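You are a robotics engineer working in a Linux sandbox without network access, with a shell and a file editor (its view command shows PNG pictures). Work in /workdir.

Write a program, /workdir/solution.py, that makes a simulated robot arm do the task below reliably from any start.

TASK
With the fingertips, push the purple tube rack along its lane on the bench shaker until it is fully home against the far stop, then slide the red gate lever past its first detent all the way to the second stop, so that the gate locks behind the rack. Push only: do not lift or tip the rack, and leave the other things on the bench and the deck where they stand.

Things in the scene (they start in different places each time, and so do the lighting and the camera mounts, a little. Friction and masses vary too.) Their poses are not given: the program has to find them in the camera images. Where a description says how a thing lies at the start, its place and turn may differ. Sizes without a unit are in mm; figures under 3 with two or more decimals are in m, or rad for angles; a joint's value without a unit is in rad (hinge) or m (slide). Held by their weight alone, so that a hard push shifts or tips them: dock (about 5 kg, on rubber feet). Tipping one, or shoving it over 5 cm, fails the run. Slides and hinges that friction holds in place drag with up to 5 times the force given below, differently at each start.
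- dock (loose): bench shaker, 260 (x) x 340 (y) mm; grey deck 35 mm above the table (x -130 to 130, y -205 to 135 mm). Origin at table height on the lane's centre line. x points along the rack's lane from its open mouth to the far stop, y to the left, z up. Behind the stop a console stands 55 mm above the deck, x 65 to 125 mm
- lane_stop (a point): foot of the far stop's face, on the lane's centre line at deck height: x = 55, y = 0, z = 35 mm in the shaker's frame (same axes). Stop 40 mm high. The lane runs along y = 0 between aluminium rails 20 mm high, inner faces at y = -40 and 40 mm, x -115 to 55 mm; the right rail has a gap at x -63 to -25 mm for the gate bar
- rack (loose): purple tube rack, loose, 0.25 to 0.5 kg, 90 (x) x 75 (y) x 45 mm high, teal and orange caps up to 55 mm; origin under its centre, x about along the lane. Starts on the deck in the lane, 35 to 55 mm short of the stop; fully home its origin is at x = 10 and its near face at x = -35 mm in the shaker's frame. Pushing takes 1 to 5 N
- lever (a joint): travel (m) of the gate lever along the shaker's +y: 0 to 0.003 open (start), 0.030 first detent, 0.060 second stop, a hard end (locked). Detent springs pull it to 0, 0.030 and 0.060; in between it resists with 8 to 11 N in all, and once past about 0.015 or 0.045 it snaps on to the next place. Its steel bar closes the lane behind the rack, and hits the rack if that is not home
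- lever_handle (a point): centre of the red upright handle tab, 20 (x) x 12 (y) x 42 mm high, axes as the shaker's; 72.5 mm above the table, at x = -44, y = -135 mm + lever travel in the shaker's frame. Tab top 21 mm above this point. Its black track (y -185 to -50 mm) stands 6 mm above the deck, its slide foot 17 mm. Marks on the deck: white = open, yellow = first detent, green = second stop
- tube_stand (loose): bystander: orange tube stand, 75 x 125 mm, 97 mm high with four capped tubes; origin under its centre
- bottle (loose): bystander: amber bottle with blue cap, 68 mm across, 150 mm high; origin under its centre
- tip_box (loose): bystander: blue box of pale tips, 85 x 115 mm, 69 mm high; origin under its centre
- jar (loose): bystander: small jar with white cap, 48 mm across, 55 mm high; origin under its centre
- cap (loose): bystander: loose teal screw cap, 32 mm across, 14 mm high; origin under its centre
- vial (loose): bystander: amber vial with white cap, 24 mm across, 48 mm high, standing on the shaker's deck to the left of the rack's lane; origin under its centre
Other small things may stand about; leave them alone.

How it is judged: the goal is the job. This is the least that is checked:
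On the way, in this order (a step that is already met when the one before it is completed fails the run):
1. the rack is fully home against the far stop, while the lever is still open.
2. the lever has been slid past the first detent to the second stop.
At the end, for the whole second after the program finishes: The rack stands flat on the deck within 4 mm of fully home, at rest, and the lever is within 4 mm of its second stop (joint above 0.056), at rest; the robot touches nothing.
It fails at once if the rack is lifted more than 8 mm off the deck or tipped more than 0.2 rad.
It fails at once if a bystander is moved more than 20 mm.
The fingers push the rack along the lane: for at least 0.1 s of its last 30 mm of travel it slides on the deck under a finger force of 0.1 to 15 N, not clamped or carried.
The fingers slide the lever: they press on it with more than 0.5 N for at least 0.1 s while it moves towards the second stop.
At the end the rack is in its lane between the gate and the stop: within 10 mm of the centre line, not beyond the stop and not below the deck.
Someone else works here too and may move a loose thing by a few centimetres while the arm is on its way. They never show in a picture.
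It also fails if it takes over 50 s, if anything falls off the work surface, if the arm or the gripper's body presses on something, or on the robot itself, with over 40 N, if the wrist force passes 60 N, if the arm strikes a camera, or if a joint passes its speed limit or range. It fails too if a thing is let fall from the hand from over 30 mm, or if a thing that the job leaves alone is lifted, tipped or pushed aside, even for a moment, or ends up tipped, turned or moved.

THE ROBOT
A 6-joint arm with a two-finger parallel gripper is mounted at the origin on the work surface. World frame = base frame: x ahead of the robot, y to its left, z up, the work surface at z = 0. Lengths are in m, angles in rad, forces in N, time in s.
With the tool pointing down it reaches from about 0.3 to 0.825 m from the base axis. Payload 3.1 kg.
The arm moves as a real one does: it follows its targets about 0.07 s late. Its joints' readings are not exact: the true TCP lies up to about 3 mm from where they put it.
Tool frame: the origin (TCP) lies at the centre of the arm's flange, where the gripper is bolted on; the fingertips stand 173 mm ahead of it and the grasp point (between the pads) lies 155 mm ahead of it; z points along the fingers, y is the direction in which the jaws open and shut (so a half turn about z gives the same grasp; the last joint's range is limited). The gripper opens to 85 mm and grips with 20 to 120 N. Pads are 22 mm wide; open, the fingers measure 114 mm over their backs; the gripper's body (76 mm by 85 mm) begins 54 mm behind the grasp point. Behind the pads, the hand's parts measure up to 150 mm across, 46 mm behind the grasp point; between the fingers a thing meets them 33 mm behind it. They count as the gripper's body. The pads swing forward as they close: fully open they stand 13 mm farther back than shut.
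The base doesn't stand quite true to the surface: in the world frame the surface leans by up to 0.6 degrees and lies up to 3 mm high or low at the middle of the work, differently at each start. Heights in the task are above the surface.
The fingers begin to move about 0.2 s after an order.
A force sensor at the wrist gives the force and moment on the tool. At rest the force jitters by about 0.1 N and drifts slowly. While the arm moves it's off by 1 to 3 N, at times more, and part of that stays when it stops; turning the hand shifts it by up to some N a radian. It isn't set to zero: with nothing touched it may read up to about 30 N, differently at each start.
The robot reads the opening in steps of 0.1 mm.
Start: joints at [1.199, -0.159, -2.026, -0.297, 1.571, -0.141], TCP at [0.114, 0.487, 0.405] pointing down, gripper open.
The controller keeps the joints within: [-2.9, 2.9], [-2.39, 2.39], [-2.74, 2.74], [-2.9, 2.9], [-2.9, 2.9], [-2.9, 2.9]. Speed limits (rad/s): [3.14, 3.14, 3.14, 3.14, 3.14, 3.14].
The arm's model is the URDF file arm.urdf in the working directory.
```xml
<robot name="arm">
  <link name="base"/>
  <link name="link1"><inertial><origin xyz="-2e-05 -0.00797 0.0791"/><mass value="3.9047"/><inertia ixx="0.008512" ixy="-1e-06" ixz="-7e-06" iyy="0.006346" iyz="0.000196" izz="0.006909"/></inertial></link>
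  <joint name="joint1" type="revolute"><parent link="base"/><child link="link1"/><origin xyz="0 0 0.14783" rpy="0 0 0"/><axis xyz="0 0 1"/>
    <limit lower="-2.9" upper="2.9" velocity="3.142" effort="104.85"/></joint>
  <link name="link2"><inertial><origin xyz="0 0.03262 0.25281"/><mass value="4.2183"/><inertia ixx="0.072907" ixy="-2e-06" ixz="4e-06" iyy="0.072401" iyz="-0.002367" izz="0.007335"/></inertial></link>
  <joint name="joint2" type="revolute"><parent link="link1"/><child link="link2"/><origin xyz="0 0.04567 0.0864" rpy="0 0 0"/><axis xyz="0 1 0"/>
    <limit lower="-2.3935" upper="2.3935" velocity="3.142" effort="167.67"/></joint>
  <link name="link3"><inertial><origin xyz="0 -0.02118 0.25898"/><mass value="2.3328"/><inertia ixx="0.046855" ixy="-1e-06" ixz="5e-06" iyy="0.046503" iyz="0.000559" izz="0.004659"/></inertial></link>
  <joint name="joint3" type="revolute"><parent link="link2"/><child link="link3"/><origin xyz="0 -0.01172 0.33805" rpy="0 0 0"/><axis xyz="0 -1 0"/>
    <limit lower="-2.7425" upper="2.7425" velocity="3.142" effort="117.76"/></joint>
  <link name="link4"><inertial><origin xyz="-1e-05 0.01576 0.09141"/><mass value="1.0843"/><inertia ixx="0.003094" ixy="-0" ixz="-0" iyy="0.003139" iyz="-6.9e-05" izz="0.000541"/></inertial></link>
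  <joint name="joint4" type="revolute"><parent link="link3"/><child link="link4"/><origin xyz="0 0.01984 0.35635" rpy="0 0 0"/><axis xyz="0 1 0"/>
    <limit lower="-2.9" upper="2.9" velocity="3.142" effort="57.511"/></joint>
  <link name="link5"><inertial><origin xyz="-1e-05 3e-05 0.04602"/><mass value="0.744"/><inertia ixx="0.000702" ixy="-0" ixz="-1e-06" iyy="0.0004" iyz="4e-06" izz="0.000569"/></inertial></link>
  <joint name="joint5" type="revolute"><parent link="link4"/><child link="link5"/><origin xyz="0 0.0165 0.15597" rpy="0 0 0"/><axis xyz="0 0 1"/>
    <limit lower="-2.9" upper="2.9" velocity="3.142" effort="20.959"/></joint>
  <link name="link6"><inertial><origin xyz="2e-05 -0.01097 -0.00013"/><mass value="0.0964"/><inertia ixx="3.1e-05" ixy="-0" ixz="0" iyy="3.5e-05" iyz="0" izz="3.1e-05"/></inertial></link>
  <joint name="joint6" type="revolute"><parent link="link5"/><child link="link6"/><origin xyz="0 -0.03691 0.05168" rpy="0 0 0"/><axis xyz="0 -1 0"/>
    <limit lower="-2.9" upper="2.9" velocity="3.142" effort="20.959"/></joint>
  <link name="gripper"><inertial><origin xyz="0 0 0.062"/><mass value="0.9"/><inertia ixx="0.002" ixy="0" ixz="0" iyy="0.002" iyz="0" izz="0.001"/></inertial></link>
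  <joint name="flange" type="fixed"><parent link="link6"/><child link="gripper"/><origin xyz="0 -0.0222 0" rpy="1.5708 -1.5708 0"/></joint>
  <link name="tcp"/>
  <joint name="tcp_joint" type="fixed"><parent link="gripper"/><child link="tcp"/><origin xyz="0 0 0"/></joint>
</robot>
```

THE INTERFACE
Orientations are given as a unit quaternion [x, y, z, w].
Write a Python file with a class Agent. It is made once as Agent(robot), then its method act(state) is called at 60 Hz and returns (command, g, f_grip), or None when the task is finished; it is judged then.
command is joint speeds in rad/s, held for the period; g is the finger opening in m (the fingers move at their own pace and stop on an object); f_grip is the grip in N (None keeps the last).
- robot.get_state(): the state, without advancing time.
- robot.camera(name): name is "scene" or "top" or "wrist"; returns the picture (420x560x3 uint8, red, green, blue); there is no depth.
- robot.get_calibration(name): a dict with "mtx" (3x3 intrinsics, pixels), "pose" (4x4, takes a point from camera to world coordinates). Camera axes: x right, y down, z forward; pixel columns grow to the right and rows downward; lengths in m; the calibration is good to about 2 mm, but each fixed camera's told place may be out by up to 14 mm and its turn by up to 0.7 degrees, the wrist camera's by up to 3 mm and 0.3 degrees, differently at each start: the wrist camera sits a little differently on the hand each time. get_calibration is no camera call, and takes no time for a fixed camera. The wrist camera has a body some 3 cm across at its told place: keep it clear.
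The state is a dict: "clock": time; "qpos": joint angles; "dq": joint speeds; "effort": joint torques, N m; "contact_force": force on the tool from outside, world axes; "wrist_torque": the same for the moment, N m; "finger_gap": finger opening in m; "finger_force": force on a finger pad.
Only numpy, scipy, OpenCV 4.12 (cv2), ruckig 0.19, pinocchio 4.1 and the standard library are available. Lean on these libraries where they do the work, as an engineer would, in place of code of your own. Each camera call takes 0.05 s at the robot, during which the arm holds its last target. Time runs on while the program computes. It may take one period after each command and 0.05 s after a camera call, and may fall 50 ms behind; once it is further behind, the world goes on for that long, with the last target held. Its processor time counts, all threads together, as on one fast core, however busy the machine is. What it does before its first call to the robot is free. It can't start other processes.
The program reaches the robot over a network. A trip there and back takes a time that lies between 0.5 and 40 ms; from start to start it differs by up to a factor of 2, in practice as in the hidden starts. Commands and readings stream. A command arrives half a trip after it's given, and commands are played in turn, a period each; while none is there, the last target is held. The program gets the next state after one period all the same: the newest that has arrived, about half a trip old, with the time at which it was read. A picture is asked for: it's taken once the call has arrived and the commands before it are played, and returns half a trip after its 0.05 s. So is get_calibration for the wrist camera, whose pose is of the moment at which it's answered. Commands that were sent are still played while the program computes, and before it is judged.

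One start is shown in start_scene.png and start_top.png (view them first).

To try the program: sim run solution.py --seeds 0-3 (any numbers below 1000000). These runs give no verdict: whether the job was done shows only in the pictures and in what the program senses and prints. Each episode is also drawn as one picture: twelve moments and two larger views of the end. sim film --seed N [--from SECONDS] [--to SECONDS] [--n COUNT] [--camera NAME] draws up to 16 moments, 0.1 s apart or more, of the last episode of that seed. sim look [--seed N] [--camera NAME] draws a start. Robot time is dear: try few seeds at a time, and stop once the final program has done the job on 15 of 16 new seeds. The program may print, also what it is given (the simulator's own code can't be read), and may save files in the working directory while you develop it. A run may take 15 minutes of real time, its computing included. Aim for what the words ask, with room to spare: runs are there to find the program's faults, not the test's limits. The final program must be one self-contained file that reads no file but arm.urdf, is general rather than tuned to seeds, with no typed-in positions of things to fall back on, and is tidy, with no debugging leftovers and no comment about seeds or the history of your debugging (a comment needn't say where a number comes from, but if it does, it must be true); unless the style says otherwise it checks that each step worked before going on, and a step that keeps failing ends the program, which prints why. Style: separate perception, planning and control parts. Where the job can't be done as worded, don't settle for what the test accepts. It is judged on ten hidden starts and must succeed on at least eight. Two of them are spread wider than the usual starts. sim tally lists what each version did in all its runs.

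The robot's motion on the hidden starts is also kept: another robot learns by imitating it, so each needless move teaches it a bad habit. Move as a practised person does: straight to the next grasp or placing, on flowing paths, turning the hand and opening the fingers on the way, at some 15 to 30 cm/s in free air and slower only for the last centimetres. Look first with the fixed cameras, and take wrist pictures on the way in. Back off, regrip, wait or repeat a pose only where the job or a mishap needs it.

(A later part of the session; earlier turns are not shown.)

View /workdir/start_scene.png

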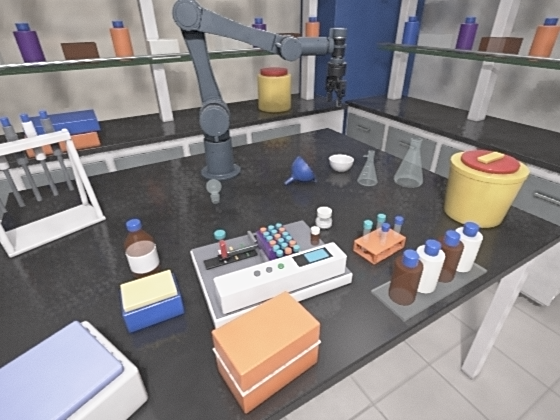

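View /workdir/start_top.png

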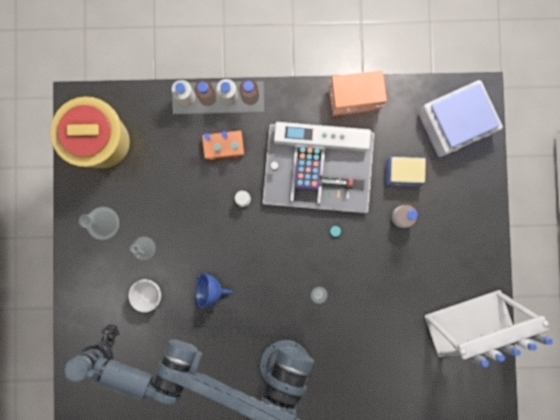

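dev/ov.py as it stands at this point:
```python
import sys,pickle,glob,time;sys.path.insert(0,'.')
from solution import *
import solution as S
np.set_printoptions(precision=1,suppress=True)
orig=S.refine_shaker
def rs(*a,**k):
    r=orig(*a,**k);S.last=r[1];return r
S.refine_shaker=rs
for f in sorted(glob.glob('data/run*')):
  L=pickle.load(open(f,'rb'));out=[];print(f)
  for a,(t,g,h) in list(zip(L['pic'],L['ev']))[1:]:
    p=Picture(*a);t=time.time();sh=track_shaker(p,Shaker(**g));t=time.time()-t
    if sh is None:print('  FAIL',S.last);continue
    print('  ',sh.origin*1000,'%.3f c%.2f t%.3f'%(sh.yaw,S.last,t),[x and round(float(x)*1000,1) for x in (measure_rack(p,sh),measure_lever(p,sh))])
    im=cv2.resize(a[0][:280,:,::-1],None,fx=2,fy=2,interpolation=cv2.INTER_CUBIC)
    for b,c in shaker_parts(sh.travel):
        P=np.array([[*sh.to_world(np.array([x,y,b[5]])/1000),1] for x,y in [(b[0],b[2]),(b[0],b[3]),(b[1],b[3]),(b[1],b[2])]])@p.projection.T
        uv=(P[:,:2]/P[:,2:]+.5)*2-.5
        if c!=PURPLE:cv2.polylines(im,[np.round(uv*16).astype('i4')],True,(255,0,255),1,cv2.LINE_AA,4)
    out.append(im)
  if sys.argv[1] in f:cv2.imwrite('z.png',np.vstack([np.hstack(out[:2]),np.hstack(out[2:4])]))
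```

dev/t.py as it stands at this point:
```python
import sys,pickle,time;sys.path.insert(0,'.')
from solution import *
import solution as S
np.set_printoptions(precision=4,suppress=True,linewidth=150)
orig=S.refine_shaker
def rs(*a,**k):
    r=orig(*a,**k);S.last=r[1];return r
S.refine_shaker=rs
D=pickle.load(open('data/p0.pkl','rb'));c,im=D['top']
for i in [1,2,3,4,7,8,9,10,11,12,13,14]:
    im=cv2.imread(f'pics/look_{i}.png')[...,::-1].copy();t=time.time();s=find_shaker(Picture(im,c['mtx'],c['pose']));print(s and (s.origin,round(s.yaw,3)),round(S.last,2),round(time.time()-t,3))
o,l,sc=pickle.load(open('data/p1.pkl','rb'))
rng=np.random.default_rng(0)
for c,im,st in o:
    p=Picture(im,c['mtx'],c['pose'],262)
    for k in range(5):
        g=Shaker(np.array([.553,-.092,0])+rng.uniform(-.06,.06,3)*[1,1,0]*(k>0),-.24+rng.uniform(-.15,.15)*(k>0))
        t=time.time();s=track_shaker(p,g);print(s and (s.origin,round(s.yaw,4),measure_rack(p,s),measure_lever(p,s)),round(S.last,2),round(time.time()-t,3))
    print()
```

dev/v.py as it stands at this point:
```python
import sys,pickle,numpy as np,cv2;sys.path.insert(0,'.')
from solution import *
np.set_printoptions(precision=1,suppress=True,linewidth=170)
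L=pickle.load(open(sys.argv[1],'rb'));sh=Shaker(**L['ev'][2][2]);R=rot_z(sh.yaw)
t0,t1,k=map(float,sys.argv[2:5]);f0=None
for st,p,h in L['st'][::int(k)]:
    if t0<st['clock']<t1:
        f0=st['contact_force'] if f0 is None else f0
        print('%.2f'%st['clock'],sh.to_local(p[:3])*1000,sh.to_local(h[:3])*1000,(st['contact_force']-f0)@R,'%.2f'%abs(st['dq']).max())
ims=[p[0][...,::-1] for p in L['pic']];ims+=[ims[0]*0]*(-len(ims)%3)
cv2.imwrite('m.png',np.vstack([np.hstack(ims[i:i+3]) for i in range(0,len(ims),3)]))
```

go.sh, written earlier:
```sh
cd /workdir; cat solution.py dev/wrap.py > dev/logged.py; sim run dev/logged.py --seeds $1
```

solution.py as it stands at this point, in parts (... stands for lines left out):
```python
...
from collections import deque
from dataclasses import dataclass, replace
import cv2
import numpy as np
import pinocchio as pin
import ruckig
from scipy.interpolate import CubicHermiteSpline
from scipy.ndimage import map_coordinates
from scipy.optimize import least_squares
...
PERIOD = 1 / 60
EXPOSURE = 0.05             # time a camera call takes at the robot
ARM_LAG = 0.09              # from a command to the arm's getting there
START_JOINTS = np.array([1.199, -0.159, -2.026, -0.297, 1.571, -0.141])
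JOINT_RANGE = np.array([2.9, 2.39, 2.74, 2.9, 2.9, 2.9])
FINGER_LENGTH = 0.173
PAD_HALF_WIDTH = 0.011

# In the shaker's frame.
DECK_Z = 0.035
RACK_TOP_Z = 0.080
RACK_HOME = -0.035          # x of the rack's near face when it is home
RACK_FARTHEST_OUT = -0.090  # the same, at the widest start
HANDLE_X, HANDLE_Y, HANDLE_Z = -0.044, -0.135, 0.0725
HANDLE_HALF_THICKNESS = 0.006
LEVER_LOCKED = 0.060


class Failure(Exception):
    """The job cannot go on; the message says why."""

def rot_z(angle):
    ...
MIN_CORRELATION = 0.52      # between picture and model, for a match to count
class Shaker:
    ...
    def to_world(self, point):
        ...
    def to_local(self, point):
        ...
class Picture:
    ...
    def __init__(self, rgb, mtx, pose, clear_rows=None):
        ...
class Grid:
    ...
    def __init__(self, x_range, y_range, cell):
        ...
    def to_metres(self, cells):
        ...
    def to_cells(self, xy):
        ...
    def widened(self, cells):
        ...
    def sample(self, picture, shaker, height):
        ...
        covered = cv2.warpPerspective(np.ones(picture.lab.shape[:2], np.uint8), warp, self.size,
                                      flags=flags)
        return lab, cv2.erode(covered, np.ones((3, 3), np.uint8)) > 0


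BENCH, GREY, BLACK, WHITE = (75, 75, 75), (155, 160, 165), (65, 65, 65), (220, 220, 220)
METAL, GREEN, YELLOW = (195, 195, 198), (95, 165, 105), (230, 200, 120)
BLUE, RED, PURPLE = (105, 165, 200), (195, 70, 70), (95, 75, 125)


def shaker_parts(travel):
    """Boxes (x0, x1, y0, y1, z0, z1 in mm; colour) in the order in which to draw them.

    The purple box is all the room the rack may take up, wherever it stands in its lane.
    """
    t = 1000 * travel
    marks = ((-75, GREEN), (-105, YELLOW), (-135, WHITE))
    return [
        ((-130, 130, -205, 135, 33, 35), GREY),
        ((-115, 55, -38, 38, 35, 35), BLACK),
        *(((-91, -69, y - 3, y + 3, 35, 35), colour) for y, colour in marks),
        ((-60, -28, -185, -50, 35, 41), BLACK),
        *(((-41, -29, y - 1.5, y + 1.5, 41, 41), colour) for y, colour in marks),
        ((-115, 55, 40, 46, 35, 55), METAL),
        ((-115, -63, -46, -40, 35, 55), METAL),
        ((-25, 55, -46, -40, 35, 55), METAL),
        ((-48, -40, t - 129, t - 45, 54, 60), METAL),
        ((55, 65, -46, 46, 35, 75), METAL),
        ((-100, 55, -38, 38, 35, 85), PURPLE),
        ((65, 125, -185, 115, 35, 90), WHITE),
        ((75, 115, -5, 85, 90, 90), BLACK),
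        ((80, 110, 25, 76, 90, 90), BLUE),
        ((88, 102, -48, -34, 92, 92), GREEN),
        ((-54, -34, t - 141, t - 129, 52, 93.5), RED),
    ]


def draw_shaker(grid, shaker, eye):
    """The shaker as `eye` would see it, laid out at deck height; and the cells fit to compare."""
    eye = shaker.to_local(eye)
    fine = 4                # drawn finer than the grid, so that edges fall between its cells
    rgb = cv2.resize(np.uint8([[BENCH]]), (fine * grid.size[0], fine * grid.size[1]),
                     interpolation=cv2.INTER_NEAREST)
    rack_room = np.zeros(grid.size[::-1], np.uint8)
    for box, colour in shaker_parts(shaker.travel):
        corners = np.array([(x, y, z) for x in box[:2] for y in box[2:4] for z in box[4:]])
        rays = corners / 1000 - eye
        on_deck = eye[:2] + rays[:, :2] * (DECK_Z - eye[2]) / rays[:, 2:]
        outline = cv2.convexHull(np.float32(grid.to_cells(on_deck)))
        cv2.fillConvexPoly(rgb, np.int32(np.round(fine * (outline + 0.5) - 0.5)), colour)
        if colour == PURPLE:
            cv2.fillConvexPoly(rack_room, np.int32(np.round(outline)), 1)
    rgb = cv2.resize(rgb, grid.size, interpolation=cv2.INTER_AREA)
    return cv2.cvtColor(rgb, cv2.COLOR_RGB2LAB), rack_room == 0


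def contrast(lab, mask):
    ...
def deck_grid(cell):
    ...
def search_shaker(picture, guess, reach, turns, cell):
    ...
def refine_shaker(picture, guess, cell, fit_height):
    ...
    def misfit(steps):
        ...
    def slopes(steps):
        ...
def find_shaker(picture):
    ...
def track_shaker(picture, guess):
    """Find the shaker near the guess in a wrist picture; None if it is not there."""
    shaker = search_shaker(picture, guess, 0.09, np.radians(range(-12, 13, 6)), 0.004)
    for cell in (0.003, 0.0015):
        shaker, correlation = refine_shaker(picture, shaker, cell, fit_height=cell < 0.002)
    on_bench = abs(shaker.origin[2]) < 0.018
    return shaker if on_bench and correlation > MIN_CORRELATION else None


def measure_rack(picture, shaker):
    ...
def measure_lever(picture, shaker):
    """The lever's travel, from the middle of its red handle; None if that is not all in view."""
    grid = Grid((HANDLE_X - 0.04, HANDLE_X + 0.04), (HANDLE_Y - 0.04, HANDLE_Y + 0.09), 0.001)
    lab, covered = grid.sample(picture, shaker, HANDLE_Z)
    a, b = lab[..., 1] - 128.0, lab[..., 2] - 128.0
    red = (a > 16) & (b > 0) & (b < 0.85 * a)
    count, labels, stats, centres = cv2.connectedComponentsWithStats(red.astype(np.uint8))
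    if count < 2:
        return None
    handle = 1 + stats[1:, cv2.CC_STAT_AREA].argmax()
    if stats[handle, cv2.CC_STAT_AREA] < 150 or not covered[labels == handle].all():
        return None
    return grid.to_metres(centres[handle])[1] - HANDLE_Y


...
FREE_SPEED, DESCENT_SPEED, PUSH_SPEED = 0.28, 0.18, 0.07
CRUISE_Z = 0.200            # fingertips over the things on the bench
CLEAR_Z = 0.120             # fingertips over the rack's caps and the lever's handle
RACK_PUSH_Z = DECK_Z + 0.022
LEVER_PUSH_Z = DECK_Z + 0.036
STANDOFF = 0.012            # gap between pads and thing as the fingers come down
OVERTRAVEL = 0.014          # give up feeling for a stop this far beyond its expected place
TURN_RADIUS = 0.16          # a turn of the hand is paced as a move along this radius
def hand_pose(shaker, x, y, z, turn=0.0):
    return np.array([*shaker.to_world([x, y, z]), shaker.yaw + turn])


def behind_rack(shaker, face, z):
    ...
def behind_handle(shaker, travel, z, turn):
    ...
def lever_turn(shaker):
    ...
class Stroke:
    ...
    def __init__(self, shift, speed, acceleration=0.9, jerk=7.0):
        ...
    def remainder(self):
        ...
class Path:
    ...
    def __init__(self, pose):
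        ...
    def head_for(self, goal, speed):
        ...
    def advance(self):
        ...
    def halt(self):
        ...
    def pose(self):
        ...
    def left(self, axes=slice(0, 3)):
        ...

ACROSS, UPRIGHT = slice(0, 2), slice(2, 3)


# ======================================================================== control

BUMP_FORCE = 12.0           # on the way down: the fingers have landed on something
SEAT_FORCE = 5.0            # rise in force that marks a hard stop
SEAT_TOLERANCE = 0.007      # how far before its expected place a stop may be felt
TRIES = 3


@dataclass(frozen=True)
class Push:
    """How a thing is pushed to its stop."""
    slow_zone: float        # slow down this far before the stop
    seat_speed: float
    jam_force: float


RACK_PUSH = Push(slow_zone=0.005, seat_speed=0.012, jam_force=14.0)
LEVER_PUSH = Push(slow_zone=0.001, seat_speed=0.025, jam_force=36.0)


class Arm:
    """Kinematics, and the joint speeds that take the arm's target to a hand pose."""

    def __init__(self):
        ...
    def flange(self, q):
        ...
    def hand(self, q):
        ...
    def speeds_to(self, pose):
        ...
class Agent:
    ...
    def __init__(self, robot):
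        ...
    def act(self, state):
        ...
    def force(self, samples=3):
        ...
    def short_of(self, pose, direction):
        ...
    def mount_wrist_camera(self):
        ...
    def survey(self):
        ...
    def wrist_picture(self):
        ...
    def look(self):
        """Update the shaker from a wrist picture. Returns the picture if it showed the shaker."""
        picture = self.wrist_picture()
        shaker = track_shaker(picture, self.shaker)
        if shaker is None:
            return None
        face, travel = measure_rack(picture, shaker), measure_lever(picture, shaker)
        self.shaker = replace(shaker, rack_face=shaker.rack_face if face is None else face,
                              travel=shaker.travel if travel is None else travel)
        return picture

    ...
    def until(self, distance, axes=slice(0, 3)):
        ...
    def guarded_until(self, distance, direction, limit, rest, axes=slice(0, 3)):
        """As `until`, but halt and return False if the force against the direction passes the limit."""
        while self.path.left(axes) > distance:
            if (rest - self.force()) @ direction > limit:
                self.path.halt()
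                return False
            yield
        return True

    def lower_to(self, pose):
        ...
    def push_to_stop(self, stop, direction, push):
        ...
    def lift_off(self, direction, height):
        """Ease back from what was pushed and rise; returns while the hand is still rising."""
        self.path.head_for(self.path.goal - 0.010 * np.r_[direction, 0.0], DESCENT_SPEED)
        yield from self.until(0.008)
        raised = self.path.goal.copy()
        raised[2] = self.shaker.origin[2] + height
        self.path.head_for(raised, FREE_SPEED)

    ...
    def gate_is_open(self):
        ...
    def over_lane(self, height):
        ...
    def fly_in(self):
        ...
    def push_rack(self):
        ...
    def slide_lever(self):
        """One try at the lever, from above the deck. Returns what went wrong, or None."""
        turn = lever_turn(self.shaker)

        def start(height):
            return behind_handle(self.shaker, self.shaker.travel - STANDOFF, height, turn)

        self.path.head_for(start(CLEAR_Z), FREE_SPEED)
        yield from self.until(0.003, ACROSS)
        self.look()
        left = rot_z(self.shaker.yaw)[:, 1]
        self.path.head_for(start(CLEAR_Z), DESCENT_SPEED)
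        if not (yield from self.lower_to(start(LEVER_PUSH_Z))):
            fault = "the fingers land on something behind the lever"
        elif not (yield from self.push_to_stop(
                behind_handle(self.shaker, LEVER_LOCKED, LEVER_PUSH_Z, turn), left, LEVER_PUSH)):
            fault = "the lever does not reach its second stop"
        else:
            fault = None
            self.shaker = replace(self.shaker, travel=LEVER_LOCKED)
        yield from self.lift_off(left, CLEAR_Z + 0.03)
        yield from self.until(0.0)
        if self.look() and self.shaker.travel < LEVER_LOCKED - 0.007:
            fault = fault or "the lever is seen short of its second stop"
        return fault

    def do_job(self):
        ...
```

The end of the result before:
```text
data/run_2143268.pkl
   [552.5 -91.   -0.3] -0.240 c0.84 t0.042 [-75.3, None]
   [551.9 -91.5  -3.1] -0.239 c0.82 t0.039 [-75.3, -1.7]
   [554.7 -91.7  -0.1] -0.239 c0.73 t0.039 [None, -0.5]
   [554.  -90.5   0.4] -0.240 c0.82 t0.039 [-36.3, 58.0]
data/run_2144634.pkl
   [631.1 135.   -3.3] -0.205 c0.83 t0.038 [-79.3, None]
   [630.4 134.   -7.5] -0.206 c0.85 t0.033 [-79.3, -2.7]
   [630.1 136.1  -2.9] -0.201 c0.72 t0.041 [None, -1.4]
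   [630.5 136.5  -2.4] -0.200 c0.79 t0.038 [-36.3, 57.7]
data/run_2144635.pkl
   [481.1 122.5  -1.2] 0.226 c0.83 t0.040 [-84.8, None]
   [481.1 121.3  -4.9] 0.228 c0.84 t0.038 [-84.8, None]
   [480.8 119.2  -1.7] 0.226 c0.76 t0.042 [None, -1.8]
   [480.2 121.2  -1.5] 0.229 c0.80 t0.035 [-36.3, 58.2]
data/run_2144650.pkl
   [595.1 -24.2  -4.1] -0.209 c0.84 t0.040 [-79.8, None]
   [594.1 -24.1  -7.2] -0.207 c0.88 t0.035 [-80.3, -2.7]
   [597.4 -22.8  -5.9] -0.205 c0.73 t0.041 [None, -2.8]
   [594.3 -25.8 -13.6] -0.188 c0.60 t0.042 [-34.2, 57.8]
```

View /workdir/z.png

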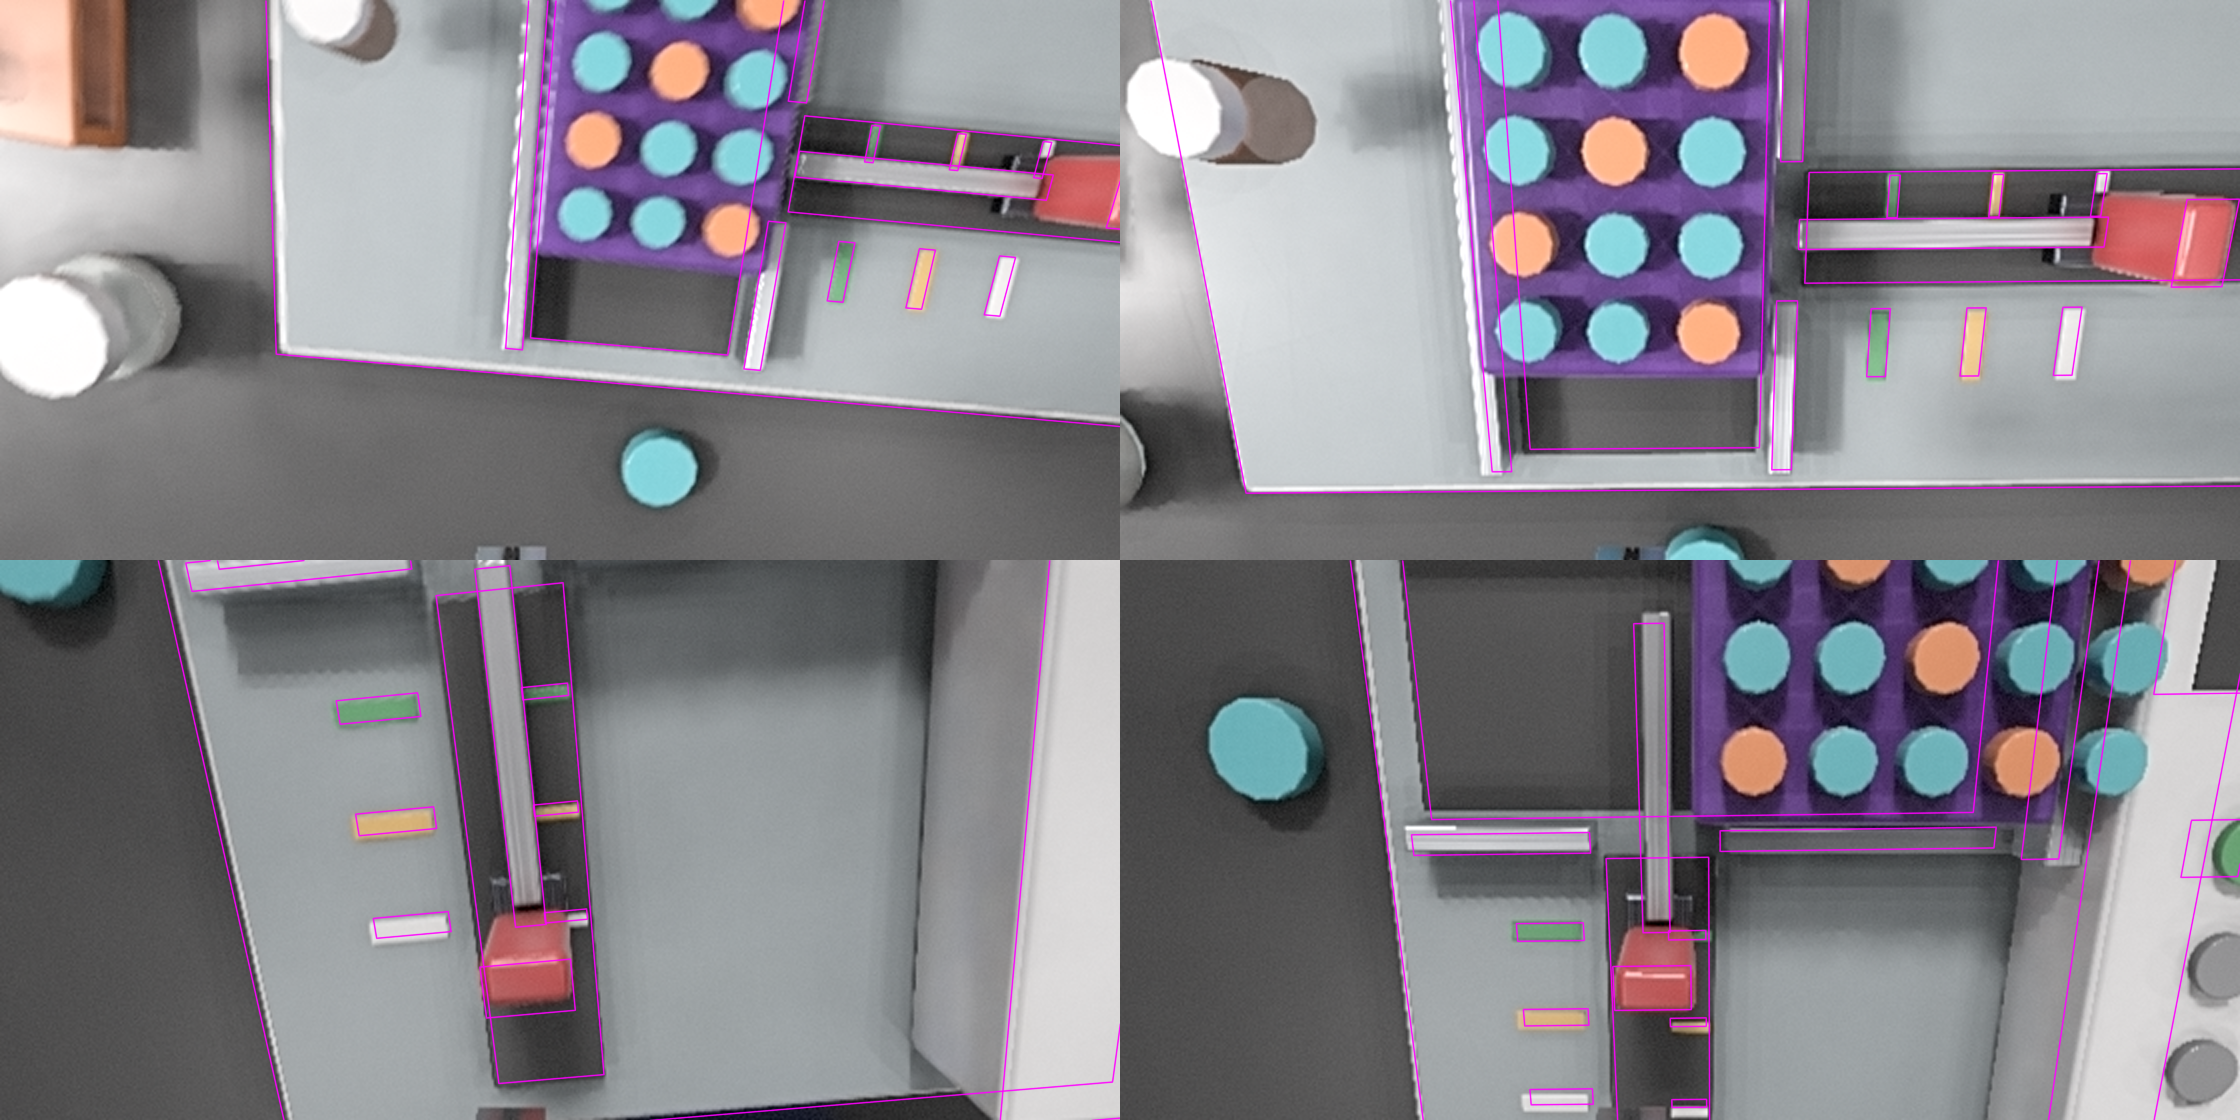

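```bash
cd /workdir; python - <<'E'
s=open('solution.py').read()
def rep(a,b):
    global s
    assert s.count(a)==1,a
    s=s.replace(a,b)
rep("BLUE, RED, PURPLE = (105, 165, 200), (195, 70, 70), (95, 75, 125)\n","BLUE, RED = (105, 165, 200), (195, 70, 70)\nRACK_ROOM, CONSOLE_SIDE = (95, 75, 125), (180, 180, 180)\n")
rep("    The purple box is all the room the rack may take up, wherever it stands in its lane.\n","    Two of them look different from start to start and are left out of comparisons: the room\n    that the rack may take up in its lane, and the console's sides, which may be lit or shaded.\n")
rep("35, 85), PURPLE)","35, 85), RACK_ROOM)")
rep("        ((65, 125, -185, 115, 35, 90), WHITE),\n","        ((63, 127, -187, 117, 35, 88), CONSOLE_SIDE),\n        ((65, 125, -185, 115, 90, 90), WHITE),\n")
rep("(-130, 130, -205, 135, 33, 35)","(-129.5, 129.5, -204.5, 134.5, 35, 35)")
rep("rack_room = np.zeros(","comparable = np.ones(")
rep("""        if colour == PURPLE:
            cv2.fillConvexPoly(rack_room, np.int32(np.round(outline)), 1)
""","""        cv2.fillConvexPoly(comparable, np.int32(np.round(outline)),
                           int(colour not in (RACK_ROOM, CONSOLE_SIDE)))
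""")
rep("rack_room == 0","comparable > 0")
rep("HANDLE_X, HANDLE_Y, HANDLE_Z = -0.044, -0.135, 0.0725\n","HANDLE_X, HANDLE_Y = -0.044, -0.135\nHANDLE_SEEN_Z = 0.077       # middle of the part of the handle that shows from above\n")
rep("shaker, HANDLE_Z)","shaker, HANDLE_SEEN_Z)")
rep("    return np.array([*shaker.to_world([x, y, z]), shaker.yaw + turn])",'''    """Heights are taken from the nominal bench, which is surer than a height seen in a picture."""
    return np.array([*shaker.to_world([x, y, 0.0])[:2], z, shaker.yaw + turn])''')
rep("raised[2] = self.shaker.origin[2] + height","raised[2] = height")
rep("slow_zone=0.005, seat_speed=0.012","slow_zone=0.004, seat_speed=0.009")
rep("SEAT_FORCE = 5.0 ","SEAT_FORCE = 4.5 ")
rep("LEVER_LOCKED - 0.007","LEVER_LOCKED - 0.005")
rep("Returns the picture if it showed the shaker.","False if the picture does not show it.")
rep("""        if shaker is None:
            return None
        face""","""        if shaker is None:
            return False
        face""")
rep("        return picture\n","        return True\n")
open('solution.py','w').write(s)
E
sed -i 's/c!=PURPLE/c!=RACK_ROOM/' dev/ov.py; OMP_NUM_THREADS=1 python dev/ov.py 4650
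cat > dev/st.py <<'E'
# offline stress: wrong guesses on the saved wrist pictures
import sys,pickle,glob;sys.path.insert(0,'.')
from solution import *
rng=np.random.default_rng(1);res={}
for f in sorted(glob.glob('data/run*')):
  L=pickle.load(open(f,'rb'))
  for k,(a,(t,g,h)) in enumerate(list(zip(L['pic'],L['ev']))[1:5]):
    p=Picture(*a);ref=track_shaker(p,Shaker(**g))
    if ref is None:print('noref',f,k);continue
    for i in range(int(sys.argv[1])):
        gg=Shaker(ref.origin*[1,1,0]+rng.uniform(-.075,.075,3)*[1,1,0],ref.yaw+rng.uniform(-.2,.2),travel=g['travel'])
        s=track_shaker(p,gg);P=[-.06,-.05,0]
        e=np.inf if s is None else np.linalg.norm((s.to_world(P)-ref.to_world(P))[:2])
        res.setdefault(k,[]).append(e)
for k,e in res.items():
    e=np.array(e);print(k,len(e),'none',np.isinf(e).sum(),'worst',np.sort(e[np.isfinite(e)])[-4:].round(4))
E
OMP_NUM_THREADS=1 python dev/st.py 25; python dev/t.py | head -12
```

```text
data/run_2143268.pkl
   [552.6 -90.9  -0.1] -0.238 c0.83 t0.052 [-75.3, None]
   [551.8 -91.1  -3. ] -0.238 c0.81 t0.040 [-74.8, 0.9]
   [553.7 -90.9  -2.7] -0.235 c0.73 t0.042 [None, -0.5]
   [554.2 -90.6   0.5] -0.241 c0.81 t0.036 [-36.3, 59.5]
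data/run_2144634.pkl
   [631.  135.2  -2.9] -0.205 c0.84 t0.040 [-79.3, None]
   [630.3 134.6  -7.8] -0.206 c0.83 t0.039 [-79.3, -1.1]
   [630.  136.   -4.5] -0.205 c0.77 t0.042 [None, -0.4]
   [630.5 136.6  -1.8] -0.199 c0.79 t0.041 [-36.3, 58.9]
data/run_2144635.pkl
   [481.3 122.7  -0.8] 0.228 c0.83 t0.044 [-84.8, None]
   [481.  121.8  -4.4] 0.227 c0.81 t0.039 [-84.2, None]
   [480.5 119.3  -1.7] 0.230 c0.77 t0.043 [None, -0.2]
   [480.4 120.9  -1.5] 0.225 c0.80 t0.041 [-36.8, 59.8]
data/run_2144650.pkl
   [595.1 -24.2  -4.1] -0.208 c0.85 t0.043 [-79.8, None]
   [594.3 -23.5  -6.8] -0.206 c0.86 t0.039 [-80.3, -0.3]
   [598.3 -23.7  -7.3] -0.214 c0.78 t0.038 [None, -1.5]
   [593.7 -25.2 -13.3] -0.180 c0.61 t0.040 [-33.2, 59.3]
0 100 none 0 worst [0.0003 0.0004 0.0004 0.0004]
1 100 none 0 worst [0.0008 0.0009 0.001  0.0015]
2 100 none 0 worst [0.0012 0.0012 0.0013 0.0014]
3 100 none 14 worst [0.0035 0.0036 0.0036 0.0036]
(array([ 0.5605, -0.0867,  0.    ]), np.float64(-0.246)) 0.82 0.211
(array([0.484 , 0.1178, 0.    ]), np.float64(0.226)) 0.85 0.112
(array([ 0.6016, -0.0221,  0.    ]), np.float64(-0.228)) 0.83 0.113
(array([ 0.5067, -0.0037,  0.    ]), np.float64(0.008)) 0.83 0.115
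(array([0.6276, 0.1134, 0.    ]), np.float64(-0.232)) 0.8 0.114
(array([0.5324, 0.0297, 0.    ]), np.float64(-0.109)) 0.84 0.112
(array([ 0.5314, -0.0103,  0.    ]), np.float64(-0.084)) 0.85 0.113
(array([ 0.525 , -0.0563,  0.    ]), np.float64(-0.177)) 0.86 0.116
(array([0.5069, 0.0153, 0.    ]), np.float64(0.107)) 0.84 0.109
(array([ 0.6197, -0.0064,  0.    ]), np.float64(0.149)) 0.83 0.117
(array([0.5665, 0.079 , 0.    ]), np.float64(-0.213)) 0.83 0.113
(array([ 0.5021, -0.0895,  0.    ]), np.float64(-0.236)) 0.83 0.111
```

```bash
cd /workdir; cat > dev/f.py <<'E'
import sys,pickle;sys.path.insert(0,'.')
from solution import *
np.set_printoptions(precision=1,suppress=True)
L=pickle.load(open('data/run_2144650.pkl','rb'));p=Picture(*L['pic'][4]);g=Shaker(**L['ev'][4][1])
for z in (g.origin[2],0):
  s=replace(g,origin=np.r_[g.origin[:2],z]);print(s.origin*1e3,s.yaw)
  s=search_shaker(p,s,.09,np.radians(range(-12,13,6)),.004);print(s.origin*1e3,s.yaw)
  for cell,fh in((.003,0),(.0015,1),(.0015,1)):
    s,c=refine_shaker(p,s,cell,fh);print(s.origin*1e3,s.yaw,c)
E
python dev/f.py
```

```text
[595.9 -23.4 -15.1] -0.20584456395460748
[595.1 -27.3 -15.1] -0.20584456395460748
[594.2 -25.  -15.1] -0.17926722664893843 0.61643517114257
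[593.7 -25.2 -13.3] -0.1804187431961262 0.6055171866737041
[593.6 -24.9 -12.7] -0.18047398350912103 0.6350037208613015
[595.9 -23.4   0. ] -0.20584456395460748
[599.8 -24.2   0. ] -0.20584456395460748
[599.2 -21.4   0. ] -0.2144144556792739 0.7140450568550514
[597.2 -25.3  -5.7] -0.20774279413897587 0.816732981410458
[597.4 -25.   -5. ] -0.20851127338924044 0.8072374756874394
```

```bash
cd /workdir; python - <<'E'
s=open('solution.py').read()
a="    shaker = search_shaker(picture, guess, 0.09"
s=s.replace(a,"    guess = replace(guess, origin=guess.origin * (1, 1, 0))\n"+a)
open('solution.py','w').write(s)
E
OMP_NUM_THREADS=1 python dev/st.py 12; sh dev/go.sh 5-10
```

```text
0 48 none 0 worst [0.0003 0.0003 0.0003 0.0003]
1 48 none 0 worst [0.0008 0.0008 0.0008 0.0009]
2 48 none 0 worst [0.0007 0.0007 0.0008 0.0008]
3 48 none 7 worst [0.0005 0.0006 0.0006 0.0006]
seed 5: ran (10.78 s, 0.2 s of it while the program computed)
  peaks (forces smoothed over 0.04 s; joint_speed as a share of its limit): {'wrist_N': 21.68, 'joint_speed': 0.66}
  printed:
    top o=[516.1  31.3   0. ] yaw=-0.113 face=-90.0 tr=0.0 0.85
    look t=2.31 True o=[520.2  28.5  -4. ] yaw=-0.108 face=-90.3 tr=0.0 0.82 0.05
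    look t=2.91 True o=[520.   27.5  -7. ] yaw=-0.109 face=-90.3 tr=0.6 0.81 0.049
    push 3.52-4.96 True short 1.7
    look t=6.58 True o=[518.8  33.2  -6.1] yaw=-0.102 face=-90.3 tr=-0.5 0.74 0.047
    push 7.12-8.44 True short 3.0
    look t=9.32 True o=[519.1  31.3  -5.6] yaw=-0.107 face=-36.3 tr=59.4 0.8 0.048
    Done: the rack is home and the gate is locked.
    data/run_5160580.pkl
seed 6: ran (11.38 s, 0.25 s of it while the program computed)
  peaks (forces smoothed over 0.04 s; joint_speed as a share of its limit): {'wrist_N': 19.84, 'joint_speed': 0.65}
  printed:
    top o=[531. -18.   0.] yaw=-0.063 face=-90.0 tr=0.0 0.85
    look t=2.47 True o=[ 5.331e+02 -1.640e+01  4.000e-01] yaw=-0.066 face=-71.3 tr=0.0 0.85 0.049
    look t=3.07 True o=[532.1 -15.   -1.1] yaw=-0.061 face=-71.3 tr=-0.1 0.83 0.052
    push 3.73-5.41 True short -1.1
    look t=7.03 True o=[532.7 -13.2   1.9] yaw=-0.056 face=-71.3 tr=-0.5 0.81 0.05
    push 7.57-9.07 True short -2.3
    look t=9.95 True o=[533.3 -12.    2.1] yaw=-0.060 face=-36.3 tr=59.3 0.81 0.046
    Done: the rack is home and the gate is locked.
    data/run_5309614.pkl
seed 7: ran (11.32 s, 0.22 s of it while the program computed)
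  peaks (forces smoothed over 0.04 s; joint_speed as a share of its limit): {'wrist_N': 20.41, 'joint_speed': 0.65}
  printed:
    top o=[527.8 -33.6   0. ] yaw=-0.134 face=-90.0 tr=0.0 0.86
    look t=2.50 True o=[520.1 -34.5  -2.5] yaw=-0.140 face=-85.8 tr=0.0 0.82 0.053
    look t=3.10 True o=[518.9 -32.9  -5.5] yaw=-0.135 face=-85.8 tr=0.5 0.84 0.046
    push 3.72-5.37 True short -0.8
    look t=6.98 True o=[517.5 -31.6  -3.8] yaw=-0.126 face=-85.8 tr=-0.1 0.78 0.047
    push 7.53-8.99 True short -0.9
    look t=9.88 True o=[518.7 -32.4  -1.2] yaw=-0.137 face=-36.8 tr=59.1 0.76 0.043
    Done: the rack is home and the gate is locked.
    data/run_5278165.pkl
seed 8: ran (11.52 s, 0.26 s of it while the program computed)
  peaks (forces smoothed over 0.04 s; joint_speed as a share of its limit): {'wrist_N': 23.17, 'joint_speed': 0.65}
  printed:
    top o=[498.4  -0.8   0. ] yaw=0.138 face=-90.0 tr=0.0 0.82
    look t=2.47 True o=[498.5   7.7  -2. ] yaw=0.142 face=-73.8 tr=0.0 0.8 0.049
    look t=3.07 True o=[498.1   8.9  -4.7] yaw=0.144 face=-73.8 tr=0.2 0.77 0.054
    push 3.73-5.43 True short -1.6
    look t=7.05 True o=[496.    7.8  -3.5] yaw=0.161 face=-73.8 tr=-0.7 0.79 0.044
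    push 7.61-9.19 True short -5.0
    look t=10.07 True o=[497.3  10.7  -2.5] yaw=0.142 face=-36.3 tr=58.0 0.78 0.046
    Done: the rack is home and the gate is locked.
    data/run_4983803.pkl
seed 9: ran (11.63 s, 0.22 s of it while the program computed)
  peaks (forces smoothed over 0.04 s; joint_speed as a share of its limit): {'wrist_N': 19.93, 'joint_speed': 0.62}
  printed:
    top o=[6.324e+02 4.000e-01 0.000e+00] yaw=0.129 face=-90.0 tr=0.0 0.83
    look t=2.71 True o=[619.9  -8.5  -2.9] yaw=0.137 face=-77.3 tr=0.0 0.76 0.049
    look t=3.31 True o=[618.5  -8.6  -6.7] yaw=0.139 face=-76.8 tr=1.5 0.81 0.055
    push 3.92-5.59 True short -0.7
    look t=7.21 True o=[618.   -5.7  -4.1] yaw=0.148 face=-76.8 tr=1.4 0.8 0.048
    push 7.76-9.29 True short -3.9
    look t=10.18 True o=[618.3  -2.6  -3.4] yaw=0.137 face=-36.8 tr=59.8 0.8 0.054
    Done: the rack is home and the gate is locked.
    data/run_6324333.pkl
seed 10: ran (11.38 s, 0.27 s of it while the program computed)
  peaks (forces smoothed over 0.04 s; joint_speed as a share of its limit): {'wrist_N': 18.37, 'joint_speed': 0.66}
  printed:
    top o=[535.8  88.1   0. ] yaw=-0.184 face=-90.0 tr=0.0 0.85
    look t=2.15 True o=[536.3  76.1  -2.6] yaw=-0.180 face=-80.8 tr=0.0 0.85 0.051
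    look t=2.75 True o=[535.1  78.   -6.3] yaw=-0.172 face=-80.3 tr=-0.2 0.79 0.05
    push 3.37-5.27 True short -2.9
    look t=6.88 True o=[532.6  73.9  -3. ] yaw=-0.161 face=-80.3 tr=0.1 0.74 0.054
    push 7.48-9.05 True short -4.6
    look t=9.93 True o=[534.4  74.7  -2.1] yaw=-0.172 face=-36.3 tr=59.6 0.76 0.048
    Done: the rack is home and the gate is locked.
    data/run_5357575.pkl
seed 5 drawn, picture: /workdir/pics/film_13_5.png
seed 6 drawn, picture: /workdir/pics/film_13_6.png
seed 7 drawn, picture: /workdir/pics/film_13_7.png
seed 8 drawn, picture: /workdir/pics/film_13_8.png
seed 9 drawn, picture: /workdir/pics/film_13_9.png
seed 10 drawn, picture: /workdir/pics/film_13_10.png
6 run
```

View /workdir/pics/film_13_8.png

```bash
cd /workdir; python dev/v.py data/run_4983803.pkl 5.3 9.5 4; python dev/v.py data/run_5160580.pkl 7.2 8.9 3; sim film --seed 8 --from 3.4 --to 9.6 --n 16 --camera scene
```

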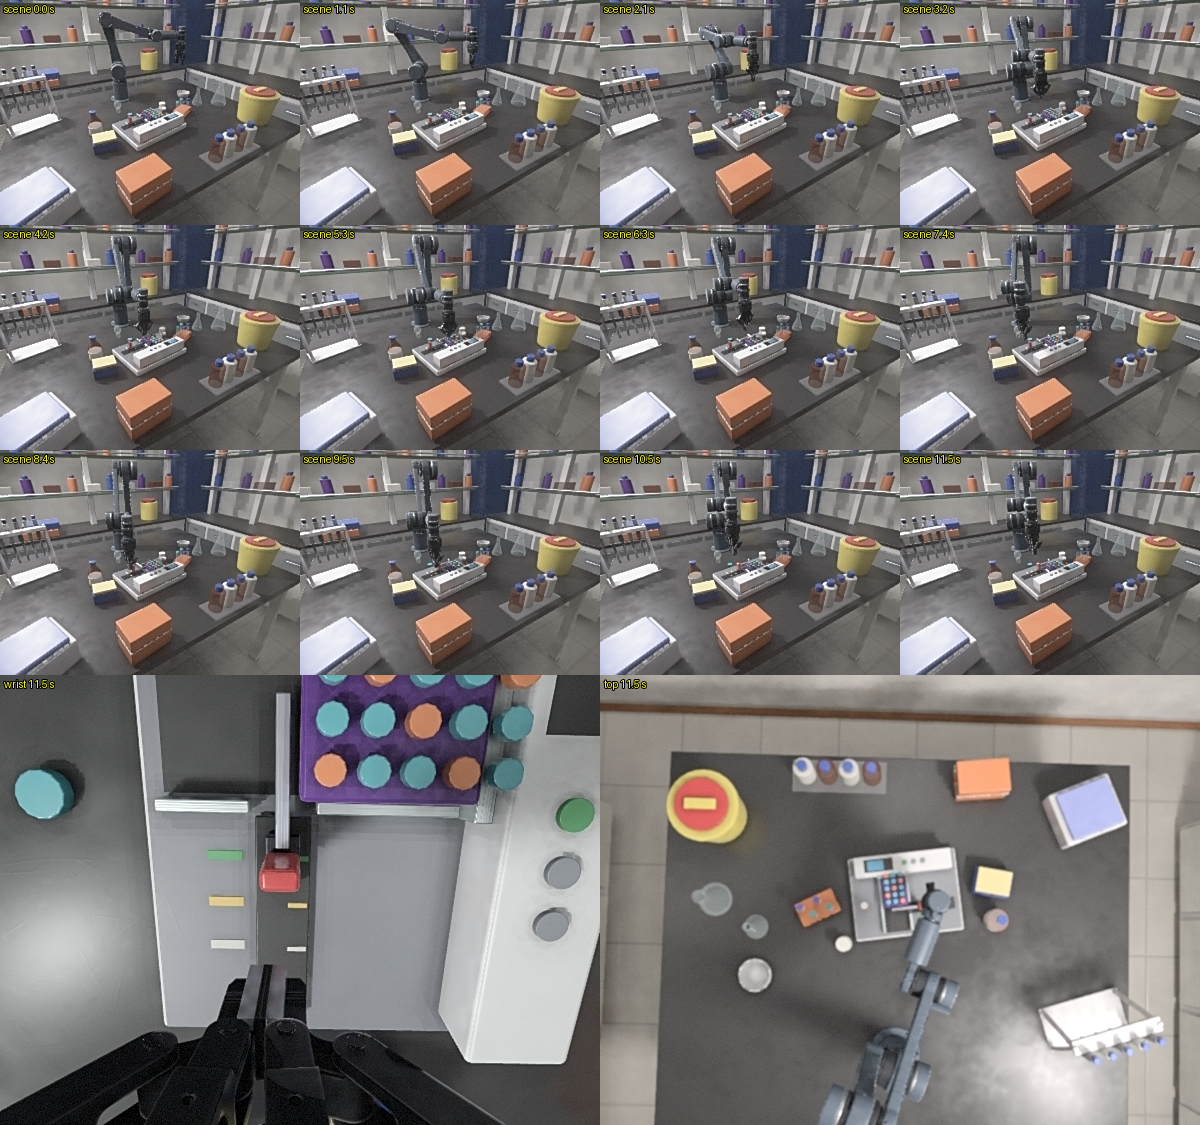

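```text
5.35 [-44.2  -0.   61.7] [-44.9  -0.1  61.9] [0. 0. 0.] 0.03
5.42 [-43.6   0.   61.7] [-44.4  -0.2  61.9] [-4.3  0.3  4. ] 0.02
5.48 [-44.7   0.   61.7] [-44.3  -0.2  61.8] [-16.1   1.9  14.8] 0.01
5.55 [-47.    0.   61.7] [-44.3  -0.2  61.8] [-15.9   2.   15. ] 0.00
5.62 [-50.6   0.   62.1] [-44.3  -0.2  61.9] [-11.9   1.2   8.9] 0.02
5.68 [-53.5   0.   64.5] [-45.5   0.2  62.3] [ 1.6 -0.5 -0.9] 0.14
5.75 [-54.4   0.   70.6] [-49.    1.2  63. ] [ 1.   0.2 -1.5] 0.25
5.82 [-54.4   0.   80.6] [-52.3   1.4  65.9] [ 1.2  0.5 -1.9] 0.37
5.88 [-54.4  -0.   92.6] [-54.5   1.7  72.2] [ 1.3  0.2 -0.6] 0.61
5.95 [-54.3  -0.8 104.8] [-57.    2.4  80.4] [ 1.2  0.3 -2. ] 0.73
6.02 [-54.2  -3.5 115. ] [-56.5   2.   93. ] [ 1.8 -0.1 -0.5] 0.74
6.08 [-53.8  -8.8 121.6] [-55.6   1.1 105.2] [ 0.8 -0.4 -0.3] 0.63
6.15 [-53.3 -16.7 124.3] [-54.6   0.  114.7] [ 1.6 -0.2 -0.1] 0.83
6.22 [-52.7 -27.1 124.7] [-53.4  -3.9 120.2] [0.4 0.6 0.2] 1.27
6.28 [-51.9 -39.  124.7] [-53.1 -12.6 122.3] [ 0.5  0.6 -1.5] 1.68
6.35 [-51.1 -51.1 124.7] [-51.9 -23.6 124. ] [ 2.4  0.8 -0.7] 1.94
6.42 [-50.4 -63.3 124.7] [-51.3 -35.4 123.8] [ 1.4 -1.  -0.8] 2.02
6.48 [-49.6 -75.5 124.7] [-50.8 -47.4 123.5] [ 1.3 -1.4 -0.3] 2.03
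6.55 [-48.8 -87.6 124.7] [-50.1 -59.4 123.2] [ 1.9 -1.2 -1.1] 2.03
6.62 [-48.1 -99.8 124.7] [-49.5 -71.4 122.9] [ 2.3  0.5 -0.3] 2.02
6.68 [ -47.3 -112.   124.7] [-48.8 -83.4 122.7] [ 1.6 -1.  -2.3] 2.01
6.75 [ -46.5 -124.1  124.7] [-47.7 -95.6 122.7] [ 1.9 -0.9 -0.5] 2.00
6.82 [ -45.8 -136.1  124.7] [ -46.7 -107.7  122.8] [ 1.3 -1.9 -0.6] 2.00
6.88 [ -45.1 -146.6  124.7] [ -45.8 -119.8  122.8] [ 0.8 -2.4 -0.6] 1.94
6.95 [ -44.6 -154.6  124.7] [ -44.9 -131.3  122.8] [ 2.  -1.7  0.5] 1.73
7.02 [ -44.2 -160.1  124.7] [ -44.6 -142.   122.8] [ 2.8 -1.8 -0.8] 1.37
7.17 [ -44.  -163.1  124.6] [ -45.7 -157.4  122.8] [ 2.5 -1.7 -0.5] 0.18
7.24 [ -43.7 -165.   122.9] [ -44.9 -157.7  122.9] [ 2.1 -2.2 -1.2] 0.31
7.31 [ -43.4 -166.2  117.7] [ -43.7 -159.2  123. ] [ 2.7 -1.8 -0.6] 0.28
7.38 [ -43.4 -166.3  109. ] [ -42.6 -161.2  120.8] [ 1.9 -2.  -0.8] 0.25
7.44 [ -43.4 -166.3   98.6] [ -40.6 -164.   116.8] [ 2.2 -2.4 -0.2] 0.45
7.51 [ -43.4 -166.3   88.4] [ -39.4 -165.6  109.2] [ 3.  -2.3  1.2] 0.51
7.58 [ -43.4 -166.3   80.7] [ -39.9 -165.4   98. ] [ 2.4 -1.6 -0.8] 0.52
7.64 [ -43.4 -166.1   76.8] [ -40.2 -165.3   88.1] [ 2.2 -1.7 -1.5] 0.41
7.71 [ -43.4 -164.4   75.8] [ -40.6 -165.1   81.2] [ 2.2 -1.6 -1.7] 0.25
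7.78 [ -43.5 -160.4   75.7] [ -41.1 -164.9   78. ] [ 2.8 -1.9 -1.2] 0.10
7.84 [ -43.6 -155.8   75.7] [ -42.1 -164.1   76.9] [ 2.4 -2.2  0.3] 0.12
7.91 [ -43.6 -151.1   75.7] [ -44.6 -161.7   74.2] [ 2.1 -2.5 -1.7] 0.13
7.97 [ -43.7 -146.5   75.7] [ -45.1 -156.7   73.6] [ 2.3 -1.9 -0.6] 0.16
8.04 [ -43.8 -141.8   75.7] [ -44.7 -151.1   74. ] [ 2.6 -1.9 -1. ] 0.14
8.11 [ -43.9 -137.1   75.7] [ -45.2 -148.5   74.5] [  8.9 -13.4  -8.3] 0.12
8.18 [ -44.  -132.5   75.7] [ -45.6 -144.8   74.7] [  8.  -16.5 -10.4] 0.12
8.24 [ -44.  -127.8   75.7] [ -45.9 -140.8   74.8] [  7.6 -17.5 -10.2] 0.12
8.31 [ -44.1 -123.1   75.7] [ -46.2 -136.5   74.8] [  6.3 -17.4  -9.1] 0.11
8.38 [ -44.2 -118.5   75.7] [ -46.  -130.3   74.6] [ 2.  -6.4 -2.6] 0.17
8.44 [ -44.3 -113.8   75.7] [ -46.1 -125.3   74.6] [ 3.1 -7.6 -4.2] 0.14
8.51 [ -44.4 -109.1   75.7] [ -46.1 -120.3   74.6] [ 3.3 -7.9 -5.8] 0.12
8.57 [ -44.4 -104.5   75.7] [ -46.1 -116.4   74.7] [  6.6 -14.5  -9.2] 0.12
8.64 [-44.5 -99.8  75.7] [ -46.2 -112.5   74.8] [  9.1 -16.9 -11.2] 0.12
8.71 [-44.6 -96.   75.7] [ -46.3 -108.3   74.8] [  8.7 -17.6 -11.2] 0.12
8.78 [-44.6 -94.5  75.7] [ -46.4 -103.7   74.7] [  5.  -12.8  -7.4] 0.13
8.84 [-44.6 -93.2  75.7] [-46.2 -99.   74.6] [ 2. -4. -3.] 0.07
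8.91 [-44.7 -91.5  75.7] [-46.2 -96.8  74.6] [ 1.6 -4.5 -2.5] 0.06
8.97 [-44.7 -89.8  75.7] [-46.1 -94.6  74.6] [ 0.8 -4.8 -2.6] 0.06
9.04 [-44.7 -88.2  75.7] [-45.9 -92.3  74.6] [ 1.  -4.8 -2.8] 0.06
9.11 [-44.7 -86.5  75.7] [-45.8 -90.3  74.7] [ 1.5 -6.  -3.8] 0.05
9.18 [-44.8 -84.8  75.7] [-45.9 -88.7  74.8] [  2.7 -10.3  -6.1] 0.05
9.24 [-44.7 -87.4  75.7] [-46.  -88.4  74.9] [  7. -18. -13.] 0.04
9.31 [-44.7 -89.6  75.7] [-46.  -88.2  74.9] [  4.9 -16.3 -11.8] 0.01
9.38 [-44.6 -93.2  76.1] [-46.1 -88.3  74.9] [  5.5 -12.9 -10.5] 0.04
9.44 [-44.6 -96.2  78.5] [-46.  -88.6  75.1] [ 1.5 -3.2 -2.4] 0.10
7.21 [ -44.6 -158.1   78.1] [ -42.6 -158.8   84.6] [0. 0. 0.] 0.31
7.26 [ -44.7 -155.6   78. ] [ -42.9 -159.    81.3] [ 0.7 -0.7  0.1] 0.18
7.31 [ -44.7 -152.3   78. ] [ -43.1 -159.    79.9] [ 0.4 -0.6  0.1] 0.08
7.36 [ -44.7 -148.8   78. ] [ -43.5 -158.5   79.4] [ 0.5 -0.4  0.8] 0.12
7.41 [ -44.7 -145.3   78. ] [ -44.  -157.2   78.8] [ 0.8 -1.   1.1] 0.14
7.46 [ -44.8 -141.8   78. ] [ -44.9 -154.4   77.8] [ 1.1 -0.6  0.7] 0.20
7.51 [ -44.8 -138.3   78. ] [ -45.1 -149.4   76.9] [0.9 0.1 0.8] 0.20
7.56 [ -44.8 -134.8   78. ] [ -45.3 -147.7   76.9] [ 3.3 -9.3 -0.6] 0.15
7.61 [ -44.8 -131.3   78. ] [ -45.3 -145.4   77. ] [  3.9 -14.7  -1.9] 0.16
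7.66 [ -44.9 -127.8   78. ] [ -45.3 -142.4   77. ] [  3.2 -14.8  -1.3] 0.14
7.71 [ -44.9 -124.3   78. ] [ -45.3 -139.3   77.1] [  3.4 -16.3  -1.3] 0.14
7.76 [ -44.9 -120.8   78. ] [ -45.3 -135.9   77.1] [  2.4 -13.8  -0.3] 0.16
7.81 [ -44.9 -117.3   78. ] [ -45.2 -130.4   77. ] [ 0.3 -3.7  3.3] 0.20
7.86 [ -45.  -113.8   78. ] [ -45.2 -126.5   77. ] [ 0.3 -5.1  3.3] 0.15
7.91 [ -45.  -110.3   78. ] [ -45.2 -122.7   77. ] [ 0.8 -5.1  3.4] 0.16
7.96 [ -45.  -106.8   78. ] [ -45.2 -118.8   77. ] [ 0.8 -7.   2.8] 0.15
8.01 [ -45.1 -103.3   78. ] [ -45.2 -116.1   77.2] [  2.2 -12.3   0.8] 0.14
8.06 [-45.1 -99.8  78. ] [ -45.3 -113.    77.2] [  2.4 -13.9   0.7] 0.14
8.11 [-45.1 -96.3  78. ] [ -45.3 -109.9   77.3] [  2.2 -15.5   0.7] 0.14
8.16 [-45.1 -92.8  78. ] [ -45.3 -106.7   77.3] [  1.3 -15.8   1.2] 0.14
8.21 [-45.2 -89.9  78. ] [ -45.2 -101.5   77.2] [ 0.  -4.6  3.7] 0.23
8.26 [-45.2 -88.2  78. ] [-45.2 -97.1  77.2] [ 0.6 -3.6  3.6] 0.14
8.31 [-45.2 -87.4  78. ] [-45.2 -93.7  77.3] [ 0.6 -3.9  3.3] 0.13
8.36 [-45.2 -86.3  78. ] [-45.2 -90.9  77.2] [ 2.3 -3.3  1.9] 0.07
8.41 [-45.2 -85.1  78. ] [-45.3 -89.9  77.3] [ 3.5 -8.1 -0.6] 0.05
8.46 [-45.2 -86.2  78. ] [-45.3 -89.7  77.3] [  4.1 -13.1  -1.3] 0.05
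8.51 [-45.2 -87.6  78. ] [-45.3 -89.7  77.3] [  4.1 -16.   -1.3] 0.03
8.56 [-45.2 -89.5  78. ] [-45.3 -89.7  77.3] [  4.1 -15.1  -0.9] 0.01
8.61 [-45.1 -92.2  78.1] [-45.3 -89.7  77.3] [  3.9 -12.4  -0.5] 0.03
8.66 [-45.1 -94.8  79.1] [-45.3 -89.9  77.3] [ 3.6 -5.6 -0.2] 0.09
8.71 [-45.1 -96.4  81.9] [-45.4 -90.2  77.2] [ 1.2 -0.   0.5] 0.12
8.76 [-45.1 -96.9  86.9] [-45.2 -91.6  78.1] [1.4 0.  0.3] 0.11
8.81 [-45.1 -96.9  94.1] [-46.2 -93.4  79.8] [ 1.2 -0.1  0.6] 0.31
8.86 [-45.1 -96.9 103.3] [-48.5 -94.5  82.2] [-0.1 -2.3 -0.8] 0.47
picture: /workdir/pics/part_0_8.png
```

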